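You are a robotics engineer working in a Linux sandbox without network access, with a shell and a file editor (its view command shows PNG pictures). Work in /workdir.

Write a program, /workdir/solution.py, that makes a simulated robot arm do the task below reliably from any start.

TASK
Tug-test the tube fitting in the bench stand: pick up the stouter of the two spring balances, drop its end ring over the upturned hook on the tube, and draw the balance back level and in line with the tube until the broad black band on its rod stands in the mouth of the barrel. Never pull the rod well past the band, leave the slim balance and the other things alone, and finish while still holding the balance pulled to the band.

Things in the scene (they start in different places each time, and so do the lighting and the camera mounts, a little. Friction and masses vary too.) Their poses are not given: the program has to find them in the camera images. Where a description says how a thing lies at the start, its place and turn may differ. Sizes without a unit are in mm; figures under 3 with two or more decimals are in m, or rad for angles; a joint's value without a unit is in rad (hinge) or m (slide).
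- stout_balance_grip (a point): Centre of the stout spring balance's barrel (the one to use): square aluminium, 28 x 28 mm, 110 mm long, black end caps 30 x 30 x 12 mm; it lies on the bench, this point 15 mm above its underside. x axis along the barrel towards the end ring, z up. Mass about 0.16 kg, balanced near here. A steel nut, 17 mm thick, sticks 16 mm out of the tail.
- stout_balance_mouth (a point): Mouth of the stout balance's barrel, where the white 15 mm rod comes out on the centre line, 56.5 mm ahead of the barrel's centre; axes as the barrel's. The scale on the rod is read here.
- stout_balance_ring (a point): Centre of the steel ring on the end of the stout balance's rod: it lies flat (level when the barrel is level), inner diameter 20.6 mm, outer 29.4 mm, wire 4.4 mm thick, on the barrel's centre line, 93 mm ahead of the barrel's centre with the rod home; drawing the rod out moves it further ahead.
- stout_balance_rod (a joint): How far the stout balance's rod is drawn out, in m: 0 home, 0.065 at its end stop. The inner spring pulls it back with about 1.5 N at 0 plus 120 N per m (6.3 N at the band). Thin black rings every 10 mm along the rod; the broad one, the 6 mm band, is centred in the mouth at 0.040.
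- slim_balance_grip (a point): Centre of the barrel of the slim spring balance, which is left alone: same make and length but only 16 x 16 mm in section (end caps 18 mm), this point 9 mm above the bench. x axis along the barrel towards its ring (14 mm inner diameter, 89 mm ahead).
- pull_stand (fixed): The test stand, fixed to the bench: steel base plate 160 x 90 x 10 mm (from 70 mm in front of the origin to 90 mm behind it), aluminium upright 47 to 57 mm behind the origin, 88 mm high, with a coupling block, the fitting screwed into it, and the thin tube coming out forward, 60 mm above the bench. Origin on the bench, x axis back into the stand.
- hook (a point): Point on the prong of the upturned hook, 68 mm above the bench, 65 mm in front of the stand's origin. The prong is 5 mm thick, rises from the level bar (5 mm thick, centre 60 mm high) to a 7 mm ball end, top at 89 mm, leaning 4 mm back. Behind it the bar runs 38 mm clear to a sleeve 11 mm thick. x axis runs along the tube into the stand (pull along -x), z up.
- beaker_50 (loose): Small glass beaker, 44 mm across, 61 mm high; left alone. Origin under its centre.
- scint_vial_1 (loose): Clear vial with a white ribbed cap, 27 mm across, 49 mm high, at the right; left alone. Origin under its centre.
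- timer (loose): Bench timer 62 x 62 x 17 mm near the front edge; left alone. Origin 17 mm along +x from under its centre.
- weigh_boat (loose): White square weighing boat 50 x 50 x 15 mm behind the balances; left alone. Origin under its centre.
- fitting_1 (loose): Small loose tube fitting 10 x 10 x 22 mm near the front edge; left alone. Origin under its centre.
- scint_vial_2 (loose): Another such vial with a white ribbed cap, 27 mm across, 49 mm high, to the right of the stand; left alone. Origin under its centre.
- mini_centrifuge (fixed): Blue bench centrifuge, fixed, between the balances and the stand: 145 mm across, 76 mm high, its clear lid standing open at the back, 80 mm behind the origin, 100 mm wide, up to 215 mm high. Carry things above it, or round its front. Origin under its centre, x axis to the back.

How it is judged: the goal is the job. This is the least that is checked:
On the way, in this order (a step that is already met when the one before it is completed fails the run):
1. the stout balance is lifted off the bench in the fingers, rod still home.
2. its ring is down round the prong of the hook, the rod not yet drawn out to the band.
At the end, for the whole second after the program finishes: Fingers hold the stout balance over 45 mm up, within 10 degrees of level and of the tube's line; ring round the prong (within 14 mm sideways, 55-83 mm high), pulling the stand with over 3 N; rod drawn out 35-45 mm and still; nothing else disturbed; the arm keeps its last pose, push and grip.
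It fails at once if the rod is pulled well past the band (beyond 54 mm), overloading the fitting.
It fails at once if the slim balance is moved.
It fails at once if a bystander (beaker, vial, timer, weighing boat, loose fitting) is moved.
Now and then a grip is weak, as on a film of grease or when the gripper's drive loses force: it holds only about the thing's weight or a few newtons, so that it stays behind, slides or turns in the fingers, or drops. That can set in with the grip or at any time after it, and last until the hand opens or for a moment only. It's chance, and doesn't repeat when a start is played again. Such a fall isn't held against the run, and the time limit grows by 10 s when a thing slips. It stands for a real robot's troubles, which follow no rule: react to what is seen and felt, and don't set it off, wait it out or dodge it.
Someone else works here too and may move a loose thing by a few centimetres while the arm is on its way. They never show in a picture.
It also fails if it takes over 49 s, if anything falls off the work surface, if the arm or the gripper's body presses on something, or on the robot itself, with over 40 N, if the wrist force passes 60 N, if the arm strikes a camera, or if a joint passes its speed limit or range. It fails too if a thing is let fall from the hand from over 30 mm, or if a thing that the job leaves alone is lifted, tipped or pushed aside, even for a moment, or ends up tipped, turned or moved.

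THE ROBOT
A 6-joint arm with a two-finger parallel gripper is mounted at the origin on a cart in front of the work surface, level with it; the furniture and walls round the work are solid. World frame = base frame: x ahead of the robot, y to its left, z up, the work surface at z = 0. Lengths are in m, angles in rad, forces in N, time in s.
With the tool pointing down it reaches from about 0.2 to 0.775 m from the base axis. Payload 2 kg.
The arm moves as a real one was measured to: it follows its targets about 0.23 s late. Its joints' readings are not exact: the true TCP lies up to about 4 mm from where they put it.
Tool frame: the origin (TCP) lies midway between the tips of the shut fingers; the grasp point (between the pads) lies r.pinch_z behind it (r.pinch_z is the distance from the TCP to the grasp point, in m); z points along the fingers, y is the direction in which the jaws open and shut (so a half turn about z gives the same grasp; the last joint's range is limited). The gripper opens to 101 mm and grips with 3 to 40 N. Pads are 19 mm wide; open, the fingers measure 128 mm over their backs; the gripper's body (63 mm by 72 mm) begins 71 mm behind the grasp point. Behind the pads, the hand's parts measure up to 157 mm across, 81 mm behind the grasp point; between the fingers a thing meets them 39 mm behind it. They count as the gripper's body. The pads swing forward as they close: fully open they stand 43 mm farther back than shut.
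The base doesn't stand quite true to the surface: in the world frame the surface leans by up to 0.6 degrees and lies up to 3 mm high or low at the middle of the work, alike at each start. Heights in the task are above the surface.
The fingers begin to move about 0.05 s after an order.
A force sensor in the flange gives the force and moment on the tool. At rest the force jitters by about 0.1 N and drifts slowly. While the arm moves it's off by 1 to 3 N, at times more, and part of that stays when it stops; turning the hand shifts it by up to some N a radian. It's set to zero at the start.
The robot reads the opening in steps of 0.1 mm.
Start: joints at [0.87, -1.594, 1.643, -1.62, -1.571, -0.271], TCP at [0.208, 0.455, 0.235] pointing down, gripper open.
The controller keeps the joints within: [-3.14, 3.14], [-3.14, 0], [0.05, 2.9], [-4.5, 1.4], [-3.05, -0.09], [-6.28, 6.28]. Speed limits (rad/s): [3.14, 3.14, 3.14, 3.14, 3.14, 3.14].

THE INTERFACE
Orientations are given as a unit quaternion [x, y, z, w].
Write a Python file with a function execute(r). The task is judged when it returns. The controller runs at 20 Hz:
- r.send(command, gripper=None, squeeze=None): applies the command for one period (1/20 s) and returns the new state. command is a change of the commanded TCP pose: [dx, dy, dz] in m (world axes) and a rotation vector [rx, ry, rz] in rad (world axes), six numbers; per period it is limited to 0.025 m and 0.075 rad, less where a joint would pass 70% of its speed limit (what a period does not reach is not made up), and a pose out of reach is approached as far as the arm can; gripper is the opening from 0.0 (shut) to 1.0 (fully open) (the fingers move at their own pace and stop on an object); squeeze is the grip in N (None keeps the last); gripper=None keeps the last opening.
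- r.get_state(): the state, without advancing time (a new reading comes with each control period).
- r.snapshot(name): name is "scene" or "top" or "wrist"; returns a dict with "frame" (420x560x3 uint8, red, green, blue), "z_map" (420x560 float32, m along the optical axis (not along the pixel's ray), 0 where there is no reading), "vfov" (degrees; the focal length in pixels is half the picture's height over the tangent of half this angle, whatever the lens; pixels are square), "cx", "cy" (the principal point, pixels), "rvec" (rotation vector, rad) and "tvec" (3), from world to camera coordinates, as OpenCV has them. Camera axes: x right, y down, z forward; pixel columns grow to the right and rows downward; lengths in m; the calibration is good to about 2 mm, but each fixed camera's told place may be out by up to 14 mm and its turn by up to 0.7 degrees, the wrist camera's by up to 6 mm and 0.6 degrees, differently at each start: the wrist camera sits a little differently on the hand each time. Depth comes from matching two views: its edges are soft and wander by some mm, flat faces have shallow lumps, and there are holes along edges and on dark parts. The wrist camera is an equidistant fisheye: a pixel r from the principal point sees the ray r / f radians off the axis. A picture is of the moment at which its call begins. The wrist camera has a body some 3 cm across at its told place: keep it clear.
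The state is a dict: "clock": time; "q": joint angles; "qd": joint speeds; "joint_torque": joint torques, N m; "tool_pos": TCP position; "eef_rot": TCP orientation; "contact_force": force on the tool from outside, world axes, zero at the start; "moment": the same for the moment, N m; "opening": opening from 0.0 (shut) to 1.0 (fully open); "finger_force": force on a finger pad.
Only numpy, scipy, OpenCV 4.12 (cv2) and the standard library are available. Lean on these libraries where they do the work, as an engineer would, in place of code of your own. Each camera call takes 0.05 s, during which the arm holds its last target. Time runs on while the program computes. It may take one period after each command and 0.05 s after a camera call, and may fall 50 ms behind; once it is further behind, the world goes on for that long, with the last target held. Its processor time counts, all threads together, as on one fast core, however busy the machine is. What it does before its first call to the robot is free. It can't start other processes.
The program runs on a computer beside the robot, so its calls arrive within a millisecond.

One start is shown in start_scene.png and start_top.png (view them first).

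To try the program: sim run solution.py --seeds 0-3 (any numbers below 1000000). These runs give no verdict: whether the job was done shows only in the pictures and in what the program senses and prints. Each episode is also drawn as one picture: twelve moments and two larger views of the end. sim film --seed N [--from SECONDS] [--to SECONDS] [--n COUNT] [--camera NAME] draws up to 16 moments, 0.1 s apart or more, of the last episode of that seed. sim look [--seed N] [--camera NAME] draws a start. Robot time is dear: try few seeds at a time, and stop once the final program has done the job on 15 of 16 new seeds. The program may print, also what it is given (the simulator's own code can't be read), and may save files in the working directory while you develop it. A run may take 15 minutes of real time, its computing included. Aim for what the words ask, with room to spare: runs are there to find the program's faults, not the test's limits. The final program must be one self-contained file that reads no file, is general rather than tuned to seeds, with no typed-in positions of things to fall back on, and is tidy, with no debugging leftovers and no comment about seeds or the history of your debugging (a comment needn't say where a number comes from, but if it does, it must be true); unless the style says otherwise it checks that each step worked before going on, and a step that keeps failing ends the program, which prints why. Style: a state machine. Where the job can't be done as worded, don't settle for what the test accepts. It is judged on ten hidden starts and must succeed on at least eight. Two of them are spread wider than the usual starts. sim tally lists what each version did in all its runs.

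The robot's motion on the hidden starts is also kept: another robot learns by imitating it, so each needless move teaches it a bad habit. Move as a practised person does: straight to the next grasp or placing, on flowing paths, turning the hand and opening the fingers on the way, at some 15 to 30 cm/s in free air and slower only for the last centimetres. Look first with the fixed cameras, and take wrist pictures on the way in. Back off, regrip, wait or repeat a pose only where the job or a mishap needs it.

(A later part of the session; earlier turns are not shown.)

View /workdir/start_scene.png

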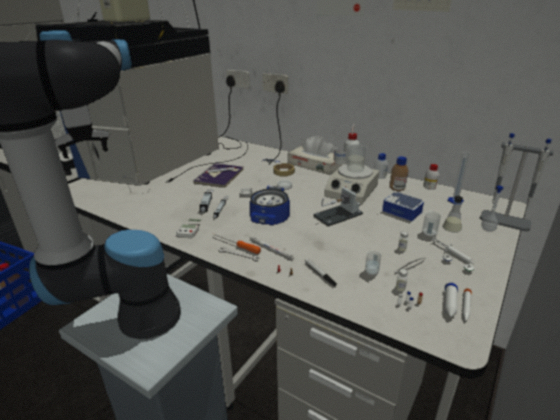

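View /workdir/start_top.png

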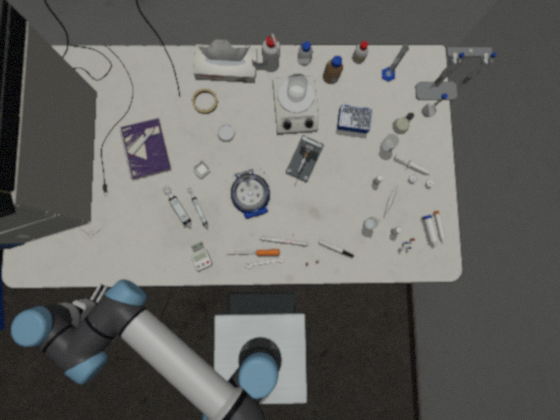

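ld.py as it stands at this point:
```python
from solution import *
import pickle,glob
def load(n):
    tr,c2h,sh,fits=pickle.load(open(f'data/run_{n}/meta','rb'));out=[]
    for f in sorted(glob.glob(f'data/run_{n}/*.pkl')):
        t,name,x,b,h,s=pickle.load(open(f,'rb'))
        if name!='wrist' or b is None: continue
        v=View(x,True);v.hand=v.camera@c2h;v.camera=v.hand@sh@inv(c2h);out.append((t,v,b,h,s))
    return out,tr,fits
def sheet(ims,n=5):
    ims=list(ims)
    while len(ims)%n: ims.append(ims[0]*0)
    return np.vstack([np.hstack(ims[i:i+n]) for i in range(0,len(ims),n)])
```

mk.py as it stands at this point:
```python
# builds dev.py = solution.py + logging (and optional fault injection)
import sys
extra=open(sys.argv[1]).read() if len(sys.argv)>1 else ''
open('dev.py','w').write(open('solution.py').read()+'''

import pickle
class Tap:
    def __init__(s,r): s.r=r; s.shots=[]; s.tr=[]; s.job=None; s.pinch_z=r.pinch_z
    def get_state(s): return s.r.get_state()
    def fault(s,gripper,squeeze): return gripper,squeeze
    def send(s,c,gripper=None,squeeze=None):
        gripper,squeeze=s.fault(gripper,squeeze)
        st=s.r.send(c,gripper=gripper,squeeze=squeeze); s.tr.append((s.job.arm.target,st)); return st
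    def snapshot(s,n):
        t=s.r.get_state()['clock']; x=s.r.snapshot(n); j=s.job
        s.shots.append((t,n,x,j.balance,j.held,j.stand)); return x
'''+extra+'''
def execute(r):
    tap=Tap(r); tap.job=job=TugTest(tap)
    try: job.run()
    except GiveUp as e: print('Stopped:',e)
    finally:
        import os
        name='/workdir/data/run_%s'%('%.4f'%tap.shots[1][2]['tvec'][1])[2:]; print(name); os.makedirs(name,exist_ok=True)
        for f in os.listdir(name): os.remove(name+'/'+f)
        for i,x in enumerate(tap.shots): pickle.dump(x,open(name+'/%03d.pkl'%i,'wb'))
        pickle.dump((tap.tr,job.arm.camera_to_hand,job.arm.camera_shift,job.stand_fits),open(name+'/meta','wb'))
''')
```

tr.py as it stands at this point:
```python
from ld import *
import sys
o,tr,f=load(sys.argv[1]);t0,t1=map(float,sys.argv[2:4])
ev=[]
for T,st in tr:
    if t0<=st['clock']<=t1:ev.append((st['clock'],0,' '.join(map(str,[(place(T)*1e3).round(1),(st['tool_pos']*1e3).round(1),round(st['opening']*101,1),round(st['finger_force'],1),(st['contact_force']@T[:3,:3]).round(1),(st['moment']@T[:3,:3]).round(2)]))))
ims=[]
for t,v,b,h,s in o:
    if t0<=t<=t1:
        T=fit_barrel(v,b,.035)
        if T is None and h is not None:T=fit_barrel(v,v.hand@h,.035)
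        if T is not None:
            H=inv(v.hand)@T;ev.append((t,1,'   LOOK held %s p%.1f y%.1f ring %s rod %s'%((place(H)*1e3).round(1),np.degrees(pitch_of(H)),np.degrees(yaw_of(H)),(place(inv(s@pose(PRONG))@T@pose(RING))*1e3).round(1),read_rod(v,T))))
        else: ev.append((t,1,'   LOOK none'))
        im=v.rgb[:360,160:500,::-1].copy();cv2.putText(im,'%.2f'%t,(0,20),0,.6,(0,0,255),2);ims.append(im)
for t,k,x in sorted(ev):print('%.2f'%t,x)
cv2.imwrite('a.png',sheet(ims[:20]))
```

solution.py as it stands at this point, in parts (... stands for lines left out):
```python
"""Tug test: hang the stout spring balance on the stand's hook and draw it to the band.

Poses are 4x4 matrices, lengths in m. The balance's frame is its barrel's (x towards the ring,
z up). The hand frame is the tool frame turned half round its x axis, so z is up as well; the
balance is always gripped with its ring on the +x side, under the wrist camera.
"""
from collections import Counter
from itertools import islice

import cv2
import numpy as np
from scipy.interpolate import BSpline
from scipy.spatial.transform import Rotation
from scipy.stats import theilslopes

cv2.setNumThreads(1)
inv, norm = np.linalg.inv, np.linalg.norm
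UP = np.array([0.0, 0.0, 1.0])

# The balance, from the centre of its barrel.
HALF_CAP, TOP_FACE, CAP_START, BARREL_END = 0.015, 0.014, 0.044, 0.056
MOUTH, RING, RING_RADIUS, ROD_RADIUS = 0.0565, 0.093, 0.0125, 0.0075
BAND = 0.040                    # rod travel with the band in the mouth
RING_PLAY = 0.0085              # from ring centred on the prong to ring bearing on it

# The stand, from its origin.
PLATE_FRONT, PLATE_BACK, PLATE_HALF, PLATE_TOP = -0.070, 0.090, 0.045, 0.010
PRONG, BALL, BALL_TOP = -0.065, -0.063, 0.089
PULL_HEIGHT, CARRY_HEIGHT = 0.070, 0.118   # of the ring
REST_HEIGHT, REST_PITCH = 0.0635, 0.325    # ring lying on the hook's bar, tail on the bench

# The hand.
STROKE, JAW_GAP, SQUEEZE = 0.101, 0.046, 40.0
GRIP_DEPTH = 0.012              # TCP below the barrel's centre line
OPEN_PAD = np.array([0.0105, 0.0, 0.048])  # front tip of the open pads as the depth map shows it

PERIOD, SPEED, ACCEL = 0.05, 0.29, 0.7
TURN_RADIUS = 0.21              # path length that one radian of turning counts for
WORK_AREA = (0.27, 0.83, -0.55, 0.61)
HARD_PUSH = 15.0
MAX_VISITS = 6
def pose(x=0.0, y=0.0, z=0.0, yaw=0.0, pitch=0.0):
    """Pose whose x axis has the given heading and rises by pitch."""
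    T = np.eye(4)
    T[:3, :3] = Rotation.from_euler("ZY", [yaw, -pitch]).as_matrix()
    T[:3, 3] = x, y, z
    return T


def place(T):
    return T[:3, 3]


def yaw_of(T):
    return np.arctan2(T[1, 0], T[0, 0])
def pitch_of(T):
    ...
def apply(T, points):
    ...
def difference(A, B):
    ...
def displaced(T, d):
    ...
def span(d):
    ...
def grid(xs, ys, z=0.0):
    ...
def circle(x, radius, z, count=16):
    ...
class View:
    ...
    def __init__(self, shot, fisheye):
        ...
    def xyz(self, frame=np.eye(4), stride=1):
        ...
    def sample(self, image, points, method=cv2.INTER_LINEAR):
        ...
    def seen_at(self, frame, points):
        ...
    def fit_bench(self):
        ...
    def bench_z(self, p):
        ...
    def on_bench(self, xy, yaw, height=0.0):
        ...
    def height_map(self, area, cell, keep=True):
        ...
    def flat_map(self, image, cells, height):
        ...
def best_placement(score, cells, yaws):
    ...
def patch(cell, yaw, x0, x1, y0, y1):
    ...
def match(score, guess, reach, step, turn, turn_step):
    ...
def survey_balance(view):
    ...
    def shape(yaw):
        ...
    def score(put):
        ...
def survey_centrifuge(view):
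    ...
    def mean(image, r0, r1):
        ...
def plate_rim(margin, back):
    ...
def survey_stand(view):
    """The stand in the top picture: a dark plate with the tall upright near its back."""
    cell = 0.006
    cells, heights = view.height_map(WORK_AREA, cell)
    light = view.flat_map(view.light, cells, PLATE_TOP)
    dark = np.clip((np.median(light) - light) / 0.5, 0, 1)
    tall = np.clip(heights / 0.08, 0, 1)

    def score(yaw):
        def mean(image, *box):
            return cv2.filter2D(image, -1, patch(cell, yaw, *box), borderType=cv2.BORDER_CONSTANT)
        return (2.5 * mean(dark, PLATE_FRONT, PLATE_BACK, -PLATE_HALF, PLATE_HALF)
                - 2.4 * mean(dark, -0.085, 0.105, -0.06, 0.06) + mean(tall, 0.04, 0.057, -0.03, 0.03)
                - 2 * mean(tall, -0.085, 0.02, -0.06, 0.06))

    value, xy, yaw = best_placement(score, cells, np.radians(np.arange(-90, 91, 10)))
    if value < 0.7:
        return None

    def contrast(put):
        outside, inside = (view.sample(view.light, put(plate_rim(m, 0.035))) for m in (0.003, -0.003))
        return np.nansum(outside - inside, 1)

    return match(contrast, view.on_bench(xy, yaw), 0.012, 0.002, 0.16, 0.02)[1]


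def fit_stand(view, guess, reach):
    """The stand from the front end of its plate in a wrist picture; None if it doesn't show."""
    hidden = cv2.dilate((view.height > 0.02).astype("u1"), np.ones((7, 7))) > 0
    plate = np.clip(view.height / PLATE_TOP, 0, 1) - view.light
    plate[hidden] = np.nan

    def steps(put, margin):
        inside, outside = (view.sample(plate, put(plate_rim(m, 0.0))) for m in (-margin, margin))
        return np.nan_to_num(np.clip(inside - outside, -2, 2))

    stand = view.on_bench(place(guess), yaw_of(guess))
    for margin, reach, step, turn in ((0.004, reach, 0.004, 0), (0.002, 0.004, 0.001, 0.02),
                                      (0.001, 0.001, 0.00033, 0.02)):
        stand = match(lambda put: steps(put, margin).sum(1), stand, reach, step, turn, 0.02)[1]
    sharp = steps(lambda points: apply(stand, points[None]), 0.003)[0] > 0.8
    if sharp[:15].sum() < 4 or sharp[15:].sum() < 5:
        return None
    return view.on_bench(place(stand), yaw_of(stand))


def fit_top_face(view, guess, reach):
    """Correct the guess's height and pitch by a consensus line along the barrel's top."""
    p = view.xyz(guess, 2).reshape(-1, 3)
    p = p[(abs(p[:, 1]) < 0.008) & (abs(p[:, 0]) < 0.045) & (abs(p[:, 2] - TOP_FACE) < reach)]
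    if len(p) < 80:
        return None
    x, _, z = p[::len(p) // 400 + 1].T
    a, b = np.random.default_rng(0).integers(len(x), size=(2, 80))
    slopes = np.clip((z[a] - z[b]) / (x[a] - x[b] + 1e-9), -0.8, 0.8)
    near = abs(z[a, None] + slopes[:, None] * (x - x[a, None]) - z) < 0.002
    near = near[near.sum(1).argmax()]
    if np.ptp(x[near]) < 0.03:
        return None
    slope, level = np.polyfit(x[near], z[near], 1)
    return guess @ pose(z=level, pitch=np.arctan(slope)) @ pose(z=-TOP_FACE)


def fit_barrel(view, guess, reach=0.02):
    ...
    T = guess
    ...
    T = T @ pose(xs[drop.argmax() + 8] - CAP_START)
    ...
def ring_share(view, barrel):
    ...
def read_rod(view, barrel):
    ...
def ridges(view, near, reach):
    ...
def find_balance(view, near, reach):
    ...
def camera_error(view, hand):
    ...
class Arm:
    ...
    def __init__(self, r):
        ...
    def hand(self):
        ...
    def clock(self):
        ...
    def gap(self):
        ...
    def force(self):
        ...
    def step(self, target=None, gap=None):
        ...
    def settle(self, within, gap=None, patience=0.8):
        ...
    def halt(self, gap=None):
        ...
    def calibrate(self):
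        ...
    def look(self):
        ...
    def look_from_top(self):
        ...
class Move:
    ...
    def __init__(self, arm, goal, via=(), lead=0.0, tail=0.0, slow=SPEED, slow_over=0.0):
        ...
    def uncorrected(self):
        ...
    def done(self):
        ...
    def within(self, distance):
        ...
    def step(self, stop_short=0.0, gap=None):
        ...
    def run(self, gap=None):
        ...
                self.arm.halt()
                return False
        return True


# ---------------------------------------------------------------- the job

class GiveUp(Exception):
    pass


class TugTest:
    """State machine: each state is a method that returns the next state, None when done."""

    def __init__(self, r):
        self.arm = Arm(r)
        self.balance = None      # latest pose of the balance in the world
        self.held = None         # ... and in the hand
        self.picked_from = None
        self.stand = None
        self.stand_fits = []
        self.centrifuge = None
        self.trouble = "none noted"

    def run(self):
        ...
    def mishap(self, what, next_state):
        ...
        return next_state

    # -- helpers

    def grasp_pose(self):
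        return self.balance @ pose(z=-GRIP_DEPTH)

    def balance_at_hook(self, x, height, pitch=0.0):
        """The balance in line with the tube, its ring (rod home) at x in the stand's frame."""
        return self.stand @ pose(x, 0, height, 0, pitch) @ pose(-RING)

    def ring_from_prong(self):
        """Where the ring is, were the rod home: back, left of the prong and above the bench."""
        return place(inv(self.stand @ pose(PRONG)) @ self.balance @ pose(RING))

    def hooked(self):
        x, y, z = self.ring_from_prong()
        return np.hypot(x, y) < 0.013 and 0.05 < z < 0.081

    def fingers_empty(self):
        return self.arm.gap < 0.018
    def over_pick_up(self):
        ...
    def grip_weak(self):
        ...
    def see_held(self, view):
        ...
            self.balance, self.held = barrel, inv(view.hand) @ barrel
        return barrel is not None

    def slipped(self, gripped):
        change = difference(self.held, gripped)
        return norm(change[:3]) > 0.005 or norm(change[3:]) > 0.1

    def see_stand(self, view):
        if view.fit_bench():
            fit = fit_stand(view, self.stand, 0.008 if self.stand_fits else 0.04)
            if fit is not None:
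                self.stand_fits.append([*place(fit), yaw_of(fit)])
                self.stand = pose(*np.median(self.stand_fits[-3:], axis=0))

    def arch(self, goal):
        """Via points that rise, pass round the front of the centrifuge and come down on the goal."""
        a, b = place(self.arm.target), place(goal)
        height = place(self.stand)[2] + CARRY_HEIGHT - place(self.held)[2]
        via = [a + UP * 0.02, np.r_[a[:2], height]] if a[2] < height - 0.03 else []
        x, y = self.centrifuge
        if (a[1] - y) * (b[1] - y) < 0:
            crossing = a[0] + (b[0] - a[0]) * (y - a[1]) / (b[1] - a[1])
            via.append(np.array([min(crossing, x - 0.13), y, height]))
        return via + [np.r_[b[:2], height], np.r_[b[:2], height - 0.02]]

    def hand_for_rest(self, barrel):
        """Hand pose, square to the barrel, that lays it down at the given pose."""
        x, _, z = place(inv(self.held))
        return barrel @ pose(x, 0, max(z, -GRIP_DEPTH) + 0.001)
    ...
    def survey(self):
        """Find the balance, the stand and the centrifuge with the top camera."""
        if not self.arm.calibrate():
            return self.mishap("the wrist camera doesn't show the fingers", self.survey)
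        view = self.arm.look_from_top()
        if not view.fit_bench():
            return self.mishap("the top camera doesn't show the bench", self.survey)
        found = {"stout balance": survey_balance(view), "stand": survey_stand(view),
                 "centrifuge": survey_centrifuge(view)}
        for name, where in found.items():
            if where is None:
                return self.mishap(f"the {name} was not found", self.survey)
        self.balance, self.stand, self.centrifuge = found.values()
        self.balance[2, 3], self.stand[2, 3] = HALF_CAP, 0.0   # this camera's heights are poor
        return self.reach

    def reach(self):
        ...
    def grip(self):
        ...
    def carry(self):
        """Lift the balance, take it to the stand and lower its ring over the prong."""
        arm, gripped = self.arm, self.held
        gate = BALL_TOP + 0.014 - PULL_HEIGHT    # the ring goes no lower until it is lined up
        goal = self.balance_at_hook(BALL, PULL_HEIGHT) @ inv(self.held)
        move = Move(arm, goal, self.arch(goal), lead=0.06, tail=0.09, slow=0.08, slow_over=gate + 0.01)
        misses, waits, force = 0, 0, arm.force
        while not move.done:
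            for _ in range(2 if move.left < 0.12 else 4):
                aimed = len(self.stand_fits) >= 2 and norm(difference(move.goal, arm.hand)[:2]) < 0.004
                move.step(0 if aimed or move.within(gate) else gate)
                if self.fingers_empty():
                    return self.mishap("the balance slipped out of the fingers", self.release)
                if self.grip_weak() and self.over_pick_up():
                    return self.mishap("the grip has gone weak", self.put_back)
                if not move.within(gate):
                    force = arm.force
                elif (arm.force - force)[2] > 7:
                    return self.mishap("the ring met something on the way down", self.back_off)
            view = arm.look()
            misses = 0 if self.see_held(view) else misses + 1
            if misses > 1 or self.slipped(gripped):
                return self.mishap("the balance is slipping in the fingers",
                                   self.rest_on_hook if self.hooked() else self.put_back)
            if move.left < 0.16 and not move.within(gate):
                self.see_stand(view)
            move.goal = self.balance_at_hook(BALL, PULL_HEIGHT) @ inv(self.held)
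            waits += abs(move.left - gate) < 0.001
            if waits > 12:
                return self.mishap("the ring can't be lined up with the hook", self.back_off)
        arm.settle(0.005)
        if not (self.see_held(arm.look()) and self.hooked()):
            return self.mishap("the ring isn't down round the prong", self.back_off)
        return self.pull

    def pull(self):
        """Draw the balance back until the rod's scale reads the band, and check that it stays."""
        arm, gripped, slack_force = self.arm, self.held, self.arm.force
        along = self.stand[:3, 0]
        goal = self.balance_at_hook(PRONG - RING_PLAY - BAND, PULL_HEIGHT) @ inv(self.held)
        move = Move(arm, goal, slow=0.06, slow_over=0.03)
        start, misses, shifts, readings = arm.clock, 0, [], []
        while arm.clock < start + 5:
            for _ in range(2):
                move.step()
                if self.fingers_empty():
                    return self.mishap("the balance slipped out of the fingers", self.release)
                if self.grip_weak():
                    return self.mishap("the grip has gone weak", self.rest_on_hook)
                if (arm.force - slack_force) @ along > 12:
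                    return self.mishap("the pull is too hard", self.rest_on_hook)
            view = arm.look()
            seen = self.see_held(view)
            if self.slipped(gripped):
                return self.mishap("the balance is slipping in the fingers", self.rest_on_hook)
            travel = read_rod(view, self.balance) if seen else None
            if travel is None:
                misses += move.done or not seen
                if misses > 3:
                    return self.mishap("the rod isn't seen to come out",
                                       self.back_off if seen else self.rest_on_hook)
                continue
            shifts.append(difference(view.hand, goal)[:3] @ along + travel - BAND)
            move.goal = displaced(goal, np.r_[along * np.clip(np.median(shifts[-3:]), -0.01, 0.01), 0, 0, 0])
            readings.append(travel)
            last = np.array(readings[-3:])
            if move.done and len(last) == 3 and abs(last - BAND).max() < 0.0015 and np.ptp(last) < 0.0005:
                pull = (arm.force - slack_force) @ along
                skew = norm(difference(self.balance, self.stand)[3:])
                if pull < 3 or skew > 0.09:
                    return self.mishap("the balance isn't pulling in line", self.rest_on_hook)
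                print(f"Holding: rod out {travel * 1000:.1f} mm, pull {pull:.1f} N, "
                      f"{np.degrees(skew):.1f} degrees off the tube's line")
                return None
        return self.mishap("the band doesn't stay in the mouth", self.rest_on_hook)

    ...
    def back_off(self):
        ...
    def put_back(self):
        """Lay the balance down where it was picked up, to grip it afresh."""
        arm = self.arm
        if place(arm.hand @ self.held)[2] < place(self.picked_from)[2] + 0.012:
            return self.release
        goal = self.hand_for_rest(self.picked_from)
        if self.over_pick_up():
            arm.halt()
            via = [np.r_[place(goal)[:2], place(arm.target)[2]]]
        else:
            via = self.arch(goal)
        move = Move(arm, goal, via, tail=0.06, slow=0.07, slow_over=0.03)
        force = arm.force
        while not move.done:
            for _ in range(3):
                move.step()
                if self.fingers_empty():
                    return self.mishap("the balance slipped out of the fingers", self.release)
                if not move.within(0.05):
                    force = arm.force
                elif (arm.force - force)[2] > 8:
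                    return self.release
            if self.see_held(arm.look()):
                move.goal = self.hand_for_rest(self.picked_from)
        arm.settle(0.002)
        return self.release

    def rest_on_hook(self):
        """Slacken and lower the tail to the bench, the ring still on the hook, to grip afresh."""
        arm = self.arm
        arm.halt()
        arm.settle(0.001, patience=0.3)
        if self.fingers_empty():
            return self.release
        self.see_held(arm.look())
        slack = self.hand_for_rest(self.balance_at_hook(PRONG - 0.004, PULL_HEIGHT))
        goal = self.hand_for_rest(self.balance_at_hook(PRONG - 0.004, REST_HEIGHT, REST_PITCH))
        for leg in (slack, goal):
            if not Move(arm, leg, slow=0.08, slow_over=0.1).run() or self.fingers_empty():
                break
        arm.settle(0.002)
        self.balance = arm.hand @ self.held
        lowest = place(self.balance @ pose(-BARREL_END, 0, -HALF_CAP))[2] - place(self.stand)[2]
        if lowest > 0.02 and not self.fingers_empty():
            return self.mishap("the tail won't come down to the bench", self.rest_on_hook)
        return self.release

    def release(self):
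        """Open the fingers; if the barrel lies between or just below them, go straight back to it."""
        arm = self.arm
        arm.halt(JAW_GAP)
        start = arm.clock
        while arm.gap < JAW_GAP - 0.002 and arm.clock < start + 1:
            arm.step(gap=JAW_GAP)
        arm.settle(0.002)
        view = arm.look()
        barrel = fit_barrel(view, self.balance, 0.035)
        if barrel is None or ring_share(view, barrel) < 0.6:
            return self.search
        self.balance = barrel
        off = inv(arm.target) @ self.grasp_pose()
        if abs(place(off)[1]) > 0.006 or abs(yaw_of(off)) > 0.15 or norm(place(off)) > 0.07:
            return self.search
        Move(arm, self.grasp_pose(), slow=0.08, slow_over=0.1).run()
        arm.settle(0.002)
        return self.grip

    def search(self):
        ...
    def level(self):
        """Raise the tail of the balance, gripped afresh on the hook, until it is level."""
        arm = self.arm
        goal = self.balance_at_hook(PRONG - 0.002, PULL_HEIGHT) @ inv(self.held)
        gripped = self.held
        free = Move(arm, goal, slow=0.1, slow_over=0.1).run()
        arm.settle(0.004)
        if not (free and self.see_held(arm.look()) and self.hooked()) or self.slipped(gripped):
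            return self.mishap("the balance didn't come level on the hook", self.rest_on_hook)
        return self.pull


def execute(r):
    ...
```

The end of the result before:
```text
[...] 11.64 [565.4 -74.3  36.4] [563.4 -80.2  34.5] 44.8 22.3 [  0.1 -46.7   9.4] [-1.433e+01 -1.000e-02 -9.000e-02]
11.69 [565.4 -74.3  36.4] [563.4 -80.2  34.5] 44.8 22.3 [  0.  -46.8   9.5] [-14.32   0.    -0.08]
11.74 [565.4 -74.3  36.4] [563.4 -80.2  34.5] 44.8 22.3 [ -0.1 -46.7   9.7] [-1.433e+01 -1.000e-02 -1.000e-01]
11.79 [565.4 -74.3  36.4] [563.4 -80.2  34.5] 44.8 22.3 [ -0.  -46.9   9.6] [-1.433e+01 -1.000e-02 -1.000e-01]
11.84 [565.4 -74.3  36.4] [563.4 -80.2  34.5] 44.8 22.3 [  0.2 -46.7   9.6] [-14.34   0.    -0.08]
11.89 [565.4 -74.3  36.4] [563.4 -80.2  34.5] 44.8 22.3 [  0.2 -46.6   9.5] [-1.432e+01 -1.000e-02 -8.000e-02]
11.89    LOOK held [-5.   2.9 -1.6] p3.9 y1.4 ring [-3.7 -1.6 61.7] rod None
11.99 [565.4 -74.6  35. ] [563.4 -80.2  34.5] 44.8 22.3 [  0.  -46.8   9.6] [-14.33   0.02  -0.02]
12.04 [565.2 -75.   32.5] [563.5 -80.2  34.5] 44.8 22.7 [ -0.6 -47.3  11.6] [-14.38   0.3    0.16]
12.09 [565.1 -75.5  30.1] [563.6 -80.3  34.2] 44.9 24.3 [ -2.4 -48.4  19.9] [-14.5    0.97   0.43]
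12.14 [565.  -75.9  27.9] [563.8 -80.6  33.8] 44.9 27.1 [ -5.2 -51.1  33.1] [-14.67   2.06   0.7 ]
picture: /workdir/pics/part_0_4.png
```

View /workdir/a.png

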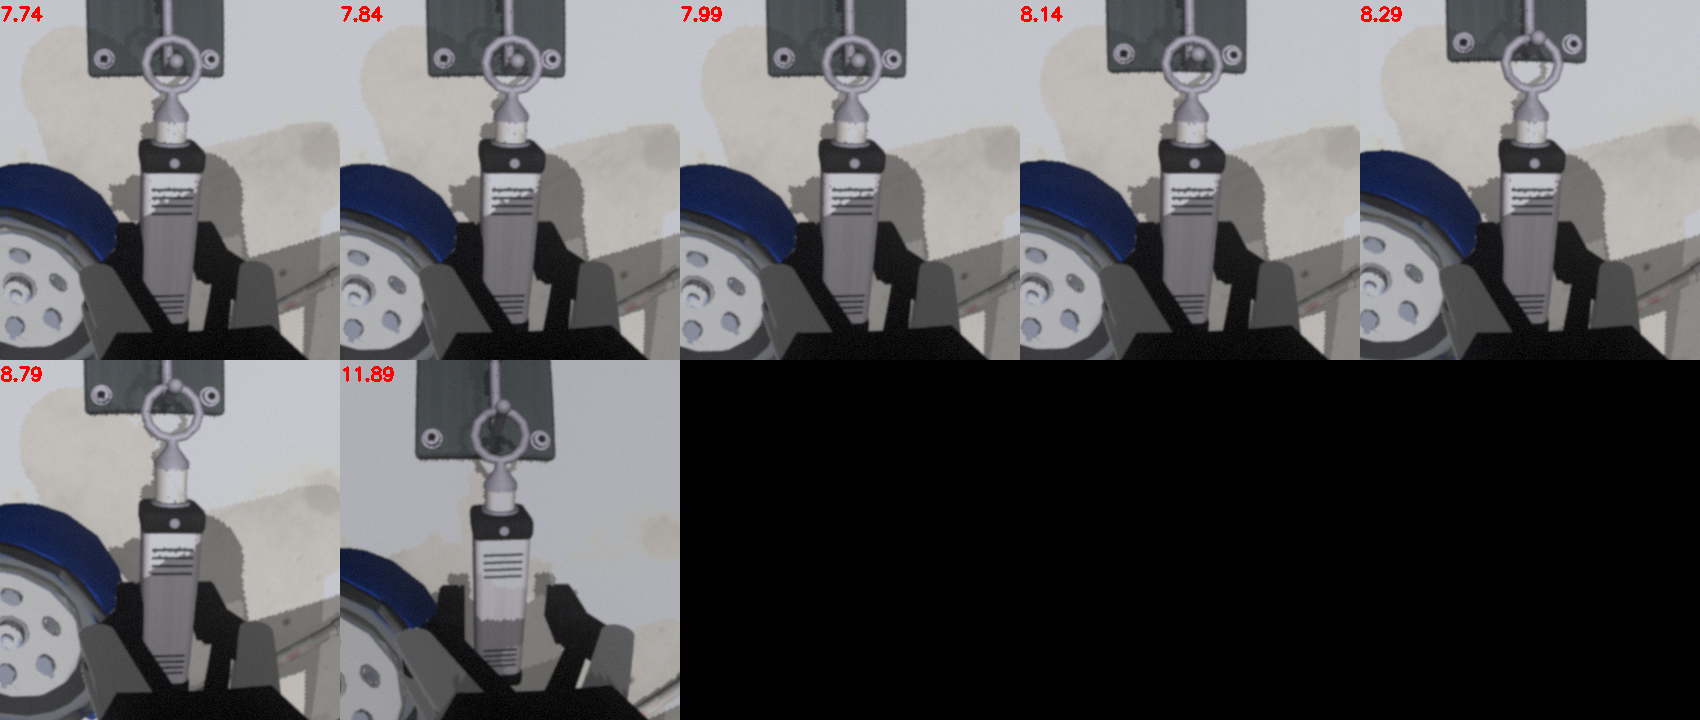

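```bash
cd /workdir; cat > v10.py <<'E'
from ld import *
from scipy.optimize import least_squares
for k in range(18):
    d=pickle.load(open(f'data/start{k}.pkl','rb'));v=View(d['top'],False);v.fit_bench()
    s=survey_stand(v);c=survey_centrifuge(v);print(k,(apply(inv(s),np.r_[c,0])[:2]*1e3).round(),end='; ')
print()
ims=[]
for n in('5350','5214'):
  o,tr,f=load(n);print(np.round(f,4))
  x=pickle.load(open(f'data/run_{n}/001.pkl','rb'))[2];v=View(x,False);v.fit_bench();c0=survey_centrifuge(v);s0=survey_stand(v)
  c=c0+np.array(f[-1][:2])-place(s0)[:2];print('prior',c,yaw_of(s0))
  im=np.zeros((400,500,3),'u1')
  for t,v,b,h,s in o:
    if 5<t<8 and v.fit_bench():
        P=v.xyz();rgb=v.rgb.astype('f4');m=(rgb[...,2]>1.6*rgb[...,0]+5)&(v.height>.04)&(v.height<.065)&(norm(P[...,:2]-c,axis=2)<.1)
        p=P[m][:,:2]
        if len(p)<100:continue
        r=least_squares(lambda c:norm(p-c,axis=1)-.0715,c,loss='cauchy',f_scale=.001)
        print(round(t,2),len(p),(r.x*1e3).round(1),(apply(inv(s),np.r_[r.x,0])[:2]*1e3).round(1),np.median(abs(r.fun)).round(4))
        R=norm(P[...,:2]-r.x,axis=2);m=(R<.12)&(v.height<.098)&(v.height>0)
        im[(399-v.height[m]*4000).astype(int),(R[m]*4000).astype(int)]=np.clip(v.rgb[m][:,::-1]*1.5+30,0,255)
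  im[:,290]=(0,0,255);im[399-304]=(0,0,255);ims.append(im)
cv2.imwrite('a.png',np.hstack(ims))
E
python3 v10.py
```

View /workdir/a.png

```text
0 [-117.  193.]; 1 [-74. 233.]; 2 [-230.  175.]; 3 [-133.  226.]; 4 [-162.  180.]; 5 [-198.   93.]; 6 [-143.  156.]; 7 [-116.  164.]; 8 [-160.  214.]; 9 [-162.  206.]; 10 [-239.  259.]; 11 [-223.  280.]; 12 [-180.  196.]; 13 [-221.  111.]; 14 [-137.  179.]; 15 [-167.  108.]; 16 [-105.  170.]; 17 [-242.  182.]; 
[[ 6.918e-01 -1.603e-01 -3.000e-04 -6.036e-01]
 [ 6.924e-01 -1.611e-01 -4.000e-04 -6.036e-01]
 [ 6.916e-01 -1.620e-01 -5.000e-04 -6.236e-01]
 [ 6.926e-01 -1.605e-01 -4.000e-04 -6.036e-01]
 [ 6.927e-01 -1.613e-01 -4.000e-04 -6.036e-01]]
prior [0.58638452 0.0296779 ] -0.6235987755982988
5.14 1655 [578.   28.9] [-189.5   95.1] 0.0026
5.39 834 [576.6  23.3] [-187.4   89.8] 0.0026
5.64 877 [450.2 -10.8] [-270.1  -11.7] 0.0036
5.79 853 [574.4  32.6] [-194.6   96. ] 0.0023
5.94 1336 [578.4  29. ] [-189.3   95.5] 0.002
6.09 1617 [581.4  28.8] [-186.6   97. ] 0.001
6.24 1664 [582.6  28.9] [-185.8   97.8] 0.0007
6.39 1683 [582.6  28.9] [-197.3   93.8] 0.0004
6.54 1956 [582.2  28.7] [-198.    93.6] 0.0004
6.69 2069 [582.2  28.8] [-198.    94.1] 0.0005
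6.84 2117 [582.3  28.6] [-198.4   93.7] 0.0005
6.99 2187 [582.2  28.5] [-198.6   93.6] 0.0005
7.14 2175 [582.5  28.7] [-198.5   94. ] 0.0005
7.29 2307 [582.3  28.6] [-198.6   93.8] 0.0005
7.44 2470 [582.4  28.7] [-198.6   93.9] 0.0005
7.59 2784 [582.3  28.6] [-198.6   93.7] 0.0006
7.74 3126 [582.3  28.6] [-198.6   93.7] 0.0006
7.84 3187 [582.2  28.6] [-198.6   93.7] 0.0006
7.99 3270 [582.1  28.5] [-198.7   93.6] 0.0006
[[ 0.7165 -0.1784  0.0015 -0.5036]
 [ 0.7154 -0.1797  0.0013 -0.5236]
 [ 0.7158 -0.1794  0.0013 -0.5136]
 [ 0.7163 -0.1797  0.0013 -0.5136]
 [ 0.716  -0.1798  0.0012 -0.5136]
 [ 0.7149 -0.1802  0.0012 -0.5336]]
prior [0.57940366 0.02603896] -0.5235987755982988
5.25 3117 [583.1  28.4] [-220.   100.1] 0.0011
5.5 1055 [578.5  26.6] [-223.1   96.3] 0.0021
5.75 534 [574.2  23.3] [-225.1   91.2] 0.0024
6.0 233 [571.5  26.7] [-229.2   92.8] 0.0024
6.25 791 [582.7  27.4] [-219.8   99.1] 0.0005
6.4 1637 [583.3  27.6] [-219.4   99.5] 0.0005
6.55 2034 [583.4  27.5] [-219.3   99.5] 0.0005
6.7 2181 [583.1  27.4] [-216.1  115.9] 0.0005
6.85 2600 [583.4  27.5] [-216.9  114.8] 0.0005
7.0 2748 [583.5  27.6] [-216.9  115.2] 0.0006
7.15 2845 [583.4  27.4] [-217.1  115.3] 0.0005
7.3 2878 [583.3  27.5] [-217.4  115.3] 0.0006
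7.45 2929 [583.2  27.4] [-217.5  115.2] 0.0005
7.6 3085 [583.2  27.5] [-217.5  115.3] 0.0005
7.75 3286 [583.1  27.4] [-217.6  115.2] 0.0005
7.9 3548 [583.3  27.6] [-217.6  115.4] 0.0005
```

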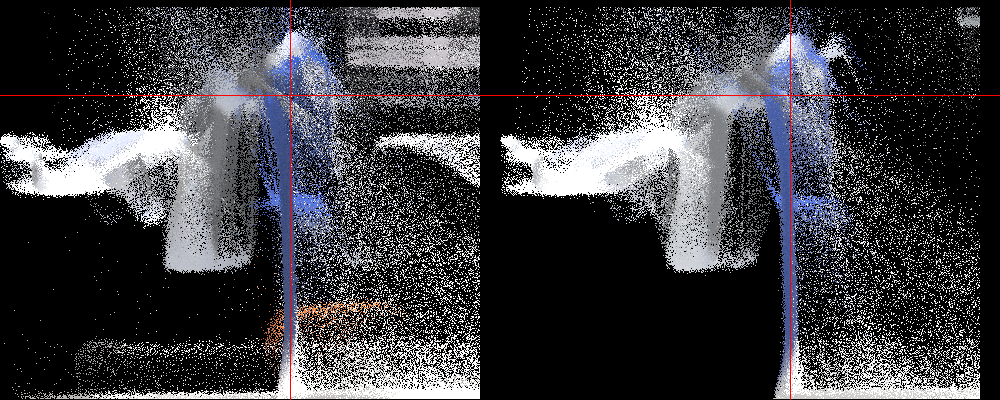

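```bash
cd /workdir; python3 - <<'E'
s=open('solution.py').read()
def rep(a,b,n=1):
    global s
    assert s.count(a)>=1,a
    if n==1: assert s.count(a)==1,a
    s=s.replace(a,b)
rep("balance is always gripped with its ring on the +x side, under the wrist camera.\n",
"""balance is always gripped with its ring on the +x side, under the wrist camera. The stand's frame
lies on the bench under the hook's prong, x along the tube into the stand.
""")
rep("from scipy.spatial","from scipy.optimize import least_squares\nfrom scipy.spatial")
rep("""# The stand, from its origin.
PLATE_FRONT, PLATE_BACK, PLATE_HALF, PLATE_TOP = -0.070, 0.090, 0.045, 0.010
PRONG, BALL, BALL_TOP = -0.065, -0.063, 0.089
""","""# The stand.
PLATE_FRONT, PLATE_LENGTH, PLATE_HALF, PLATE_TOP = -0.005, 0.160, 0.045, 0.010
BALL, BALL_TOP = 0.002, 0.089              # the prong leans back, so its ball is behind it
""")
rep("# The hand.\n","""CENTRIFUGE_RADIUS, CENTRIFUGE_TOP = 0.0725, 0.076
MAX_SKEW = np.radians(8)        # most the pull may leave the tube's line to clear the centrifuge

# The hand.
""")
rep("""        return (2.5 * mean(dark, PLATE_FRONT, PLATE_BACK, -PLATE_HALF, PLATE_HALF)
                - 2.4 * mean(dark, -0.085, 0.105, -0.06, 0.06) + mean(tall, 0.04, 0.057, -0.03, 0.03)
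                - 2 * mean(tall, -0.085, 0.02, -0.06, 0.06))
""","""        return (2.5 * mean(dark, -half, half, -PLATE_HALF, PLATE_HALF)
                - 2.4 * mean(dark, -0.095, 0.095, -0.06, 0.06)
                + mean(tall, 0.03, 0.047, -0.03, 0.03) - 2 * mean(tall, -0.095, 0.01, -0.06, 0.06))
""")
rep('''near its back."""
    cell = 0.006
''','''near its back."""
    cell, half = 0.006, PLATE_LENGTH / 2
''')
rep("put(plate_rim(m, 0.035))","put(plate_rim(m, 0.1))")
rep("    return match(contrast, view.on_bench(xy, yaw), 0.012, 0.002, 0.16, 0.02)[1]",
    "    rough = view.on_bench(xy, yaw) @ pose(-half - PLATE_FRONT)\n    return match(contrast, rough, 0.018, 0.002, 0.16, 0.02)[1]")
rep("put(plate_rim(m, 0.0))","put(plate_rim(m, 0.06))")
rep("""    for margin, reach, step, turn in ((0.004, reach, 0.004, 0), (0.002, 0.004, 0.001, 0.02),
                                      (0.001, 0.001, 0.00033, 0.02)):
        stand = match(lambda put: steps(put, margin).sum(1), stand, reach, step, turn, 0.02)[1]
""","""    for margin, *search in ((0.004, reach, 0.004, 0, 1), (0.002, 0.004, 0.001, 0.04, 0.02),
                            (0.001, 0.001, 0.00033, 0.015, 0.005)):
        stand = match(lambda put: steps(put, margin).sum(1), stand, *search)[1]
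""")
rep("def fit_top_face",'''def fit_centrifuge(view, guess):
    """Centre of the centrifuge from its blue wall in a wrist picture; None if too little shows."""
    xy, rgb, height = view.xyz(stride=2)[..., :2], view.rgb[::2, ::2], view.height[::2, ::2]
    wall = xy[(rgb[..., 2] > 1.6 * rgb[..., 0] + 5) & (height > 0.04) & (height < 0.065)]
    wall = wall[norm(wall - guess, axis=1) < 0.1]
    if len(wall) < 200:
        return None
    fit = least_squares(lambda c: norm(wall - c, axis=1) - (CENTRIFUGE_RADIUS - 0.001), guess,
                        loss="cauchy", f_scale=0.001, max_nfev=15)
    return fit.x if np.median(abs(fit.fun)) < 0.001 and norm(fit.x - guess) < 0.015 else None


def fit_top_face''')
rep("def place(T):",'''def off_line(height, yaw=0.0, pitch=0.0):
    """The balance in the stand's frame: ring centred on the prong, barrel swung round it."""
    return pose(0, 0, height, yaw, pitch) @ pose(-RING)


def place(T):''')
a=s.index("    def balance_at_hook");b=s.index("    def hooked")
s=s[:a]+'''    def hand_for_ring(self, x):
        """Hand pose on the line of pull that puts the ring (rod home) x behind the prong."""
        return self.stand @ self.line @ pose(x) @ inv(self.held)

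    def ring_from_prong(self):
        """Where the ring is, were the rod home: behind and left of the prong, above the bench."""
        return place(inv(self.stand) @ self.balance @ pose(RING))

    def clearance(self, line, outline):
        """Least distance from the centrifuge of points in the frame of a balance on the hook."""
        p = apply(self.stand @ line, outline)
        return np.maximum(norm(p[:, :2] - self.centrifuge, axis=1) - CENTRIFUGE_RADIUS,
                          p[:, 2] - place(self.stand)[2] - CENTRIFUGE_TOP).min()

    def choose_line(self):
        """Pull in line with the tube, or as nearly so as keeps hand and barrel off the centrifuge."""
        travel = BAND + RING_PLAY
        barrel = grid(np.linspace(-BARREL_END - travel, BARREL_END, 20), [-HALF_CAP, HALF_CAP], -HALF_CAP)
        fingers = grid(np.linspace(-0.01 - travel, 0.01, 10), [-0.027, 0.027], 0.002 - GRIP_DEPTH)
        outline = np.vstack([barrel, fingers]).reshape(-1, 3)
        best = -np.inf
        for line in PULL_LINES:
            room = self.clearance(line, outline)
            if room > best:
                best, self.line = room, line
            if room > 0.004:
                break

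'''+s[b:]
rep('''class GiveUp''','''# Lines of pull, the straightest first: swung sideways, or with the ring higher and the tail raised.
PULL_LINES = [off_line(PULL_HEIGHT + 0.06 * rise, swing, -rise)
              for swing, rise in sorted(product(np.radians(np.arange(-8, 8.1, 0.5)), np.radians([0, 3, 5])),
                                        key=lambda angles: np.hypot(*angles))
              if np.hypot(swing, rise) <= MAX_SKEW]


class GiveUp''')
rep("import islice","import islice, product")
rep("        self.centrifuge = None\n","        self.centrifuge = None\n        self.line = None         # the balance on the hook, in the stand's frame\n")
a=s.index("    def see_stand");b=s.index("    def arch")
s=s[:a]+'''    def see_stand(self, view):
        """Refine the places of the stand and the centrifuge, and with them the line of pull."""
        first = not self.stand_fits
        fit = fit_stand(view, self.stand, 0.04 if first else 0.008) if view.fit_bench() else None
        if fit is None:
            return
        if first:               # the top camera has misplaced both alike
            self.centrifuge = self.centrifuge + difference(fit, self.stand)[:2]
        self.stand_fits.append([*place(fit), yaw_of(fit)])
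        self.stand = pose(*np.median(self.stand_fits[-3:], axis=0))
        centre = fit_centrifuge(view, self.centrifuge)
        if centre is not None:
            self.centrifuge = centre
        if len(self.stand_fits) <= 3:
            self.choose_line()

'''+s[b:]
rep("heights are poor\n","heights are poor\n        self.choose_line()\n")
rep("""        gate = BALL_TOP + 0.014 - PULL_HEIGHT    # the ring goes no lower until it is lined up
        goal = self.balance_at_hook(BALL, PULL_HEIGHT) @ inv(self.held)
""","""        gate = BALL_TOP + 0.014 - PULL_HEIGHT    # the ring goes no lower until it is lined up
        goal = self.hand_for_ring(BALL)
""")
rep("move.goal = self.balance_at_hook(BALL, PULL_HEIGHT) @ inv(self.held)","move.goal = self.hand_for_ring(BALL)")
rep("len(self.stand_fits) >= 2 and","len(self.stand_fits) >= 3 and")
rep("along = self.stand[:3, 0]","along = (self.stand @ self.line)[:3, 0]")
rep("self.balance_at_hook(PRONG - RING_PLAY - BAND, PULL_HEIGHT) @ inv(self.held)","self.hand_for_ring(-RING_PLAY - BAND)")
rep("if pull < 3 or skew > 0.09:","if pull < 3 or skew > MAX_SKEW + 0.02:")
rep("self.balance_at_hook(PRONG - 0.002, PULL_HEIGHT) @ inv(self.held)","self.hand_for_ring(-0.002)")
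a=s.index("        slack = self.hand_for_rest");b=s.index("        arm.settle(0.002)\n        self.balance = arm.hand @ self.held")
s=s[:a]+'''        outline = grid(np.linspace(-0.07, 0.02, 10), [0.0], -HALF_CAP)[:, 0]
        swings = sorted(np.radians(np.arange(-30, 31, 3)), key=abs)
        swing = max(swings, key=lambda a: min(self.clearance(off_line(REST_HEIGHT, a), outline), 0.06))
        for line in (self.line, off_line(PULL_HEIGHT, swing), off_line(REST_HEIGHT, swing, REST_PITCH)):
            leg = self.hand_for_rest(self.stand @ line @ pose(-0.004))
            if not Move(arm, leg, slow=0.09, slow_over=0.1).run() or self.fingers_empty():
                break
'''+s[b:]
rep("""        start = arm.clock
        while arm.gap < JAW_GAP - 0.002 and arm.clock < start + 1:
            arm.step(gap=JAW_GAP)
""","""        start, force = arm.clock, arm.force
        while arm.gap < JAW_GAP - 0.002 and arm.clock < start + 1:
            arm.step(gap=JAW_GAP)
            if norm(arm.force - force) > HARD_PUSH:
                arm.step(gap=arm.gap - 0.004)
                break
""")
open('solution.py','w').write(s)
E
grep -n PRONG solution.py; sed -i 's/inv(s@pose(PRONG))/inv(s)/' tr.py
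python3 - <<'E'
import sys;sys.path.insert(0,'/workdir')
from solution import *
import pickle,perc
for k in range(18):
    d=pickle.load(open(f'data/start{k}.pkl','rb'));v=View(d['top'],False);v.fit_bench()
    s=survey_stand(v)@pose(.065);s0=perc.top_fit(perc.View(d['top'],False))[1];print((np.r_[place(s)[:2],yaw_of(s)]-s0).round(3),end=' ')
E
python3 mk.py; sim run dev.py --seeds 4,6,7,8
```

```text
[0.001 0.    0.   ] [ 0.002 -0.001  0.   ] [-0.002 -0.    -0.02 ] [-0. -0.  0.] [-0.001  0.     0.   ] [-0.001  0.    -0.025] [-0.001 -0.001 -0.005] [ 0.   -0.   -0.02] [-0.002 -0.    -0.02 ] [ 0.001 -0.    -0.02 ] [ 0.001 -0.    -0.   ] [0.001 0.    0.02 ] [-0.001  0.001 -0.02 ] [0.002 0.001 0.02 ] [-0. -0.  0.] [-0.001  0.001  0.   ] [ 0.001 -0.     0.02 ] [-0.001 -0.001 -0.04 ] seed 4: ran (11.01 s, 0.21 s of it while the program computed)
  peaks (forces smoothed over 0.04 s; joint_speed as a share of its limit): {'wrist_N': 14.2, 'joint_speed': 0.17}
  printed:
     0.00 s  survey
     0.00 s  reach
     3.26 s  grip
     3.66 s  carry
     7.71 s  pull
    Holding: rod out 39.3 mm, pull 6.2 N, 4.6 degrees off the tube's line
    /workdir/data/run_5350
seed 6: ran (10.81 s, 0.21 s of it while the program computed)
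  peaks (forces smoothed over 0.04 s; joint_speed as a share of its limit): {'wrist_N': 13.02, 'joint_speed': 0.18}
  printed:
     0.00 s  survey
     0.00 s  reach
     3.21 s  grip
     3.66 s  carry
     7.66 s  pull
    Holding: rod out 39.3 mm, pull 6.8 N, 0.2 degrees off the tube's line
    /workdir/data/run_5115
seed 7: ran (17.55 s, 0.2 s of it while the program computed)
  peaks (forces smoothed over 0.04 s; joint_speed as a share of its limit): {'wrist_N': 11.8, 'joint_speed': 0.43}
  printed:
     0.00 s  survey
     0.00 s  reach
     3.85 s  grip
     4.25 s  carry
    10.20 s    the ring can't be lined up with the hook
    10.20 s  back_off
    10.55 s  carry
    14.40 s  pull
    Holding: rod out 39.1 mm, pull 6.4 N, 0.2 degrees off the tube's line
    /workdir/data/run_5158
seed 8: ran (11.2 s, 0.2 s of it while the program computed)
  peaks (forces smoothed over 0.04 s; joint_speed as a share of its limit): {'wrist_N': 13.66, 'joint_speed': 0.22}; upsets: ['stout_balance was moved 16 mm at 1.9 s']
  printed:
     0.00 s  survey
     0.00 s  reach
     3.25 s  grip
     3.65 s  carry
     7.90 s  pull
    Holding: rod out 39.5 mm, pull 6.1 N, 0.1 degrees off the tube's line
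    /workdir/data/run_5311
seed 4 drawn, picture: /workdir/pics/film_32_4.png
seed 6 drawn, picture: /workdir/pics/film_32_6.png
seed 7 drawn, picture: /workdir/pics/film_32_7.png
seed 8 drawn, picture: /workdir/pics/film_32_8.png
4 run
```

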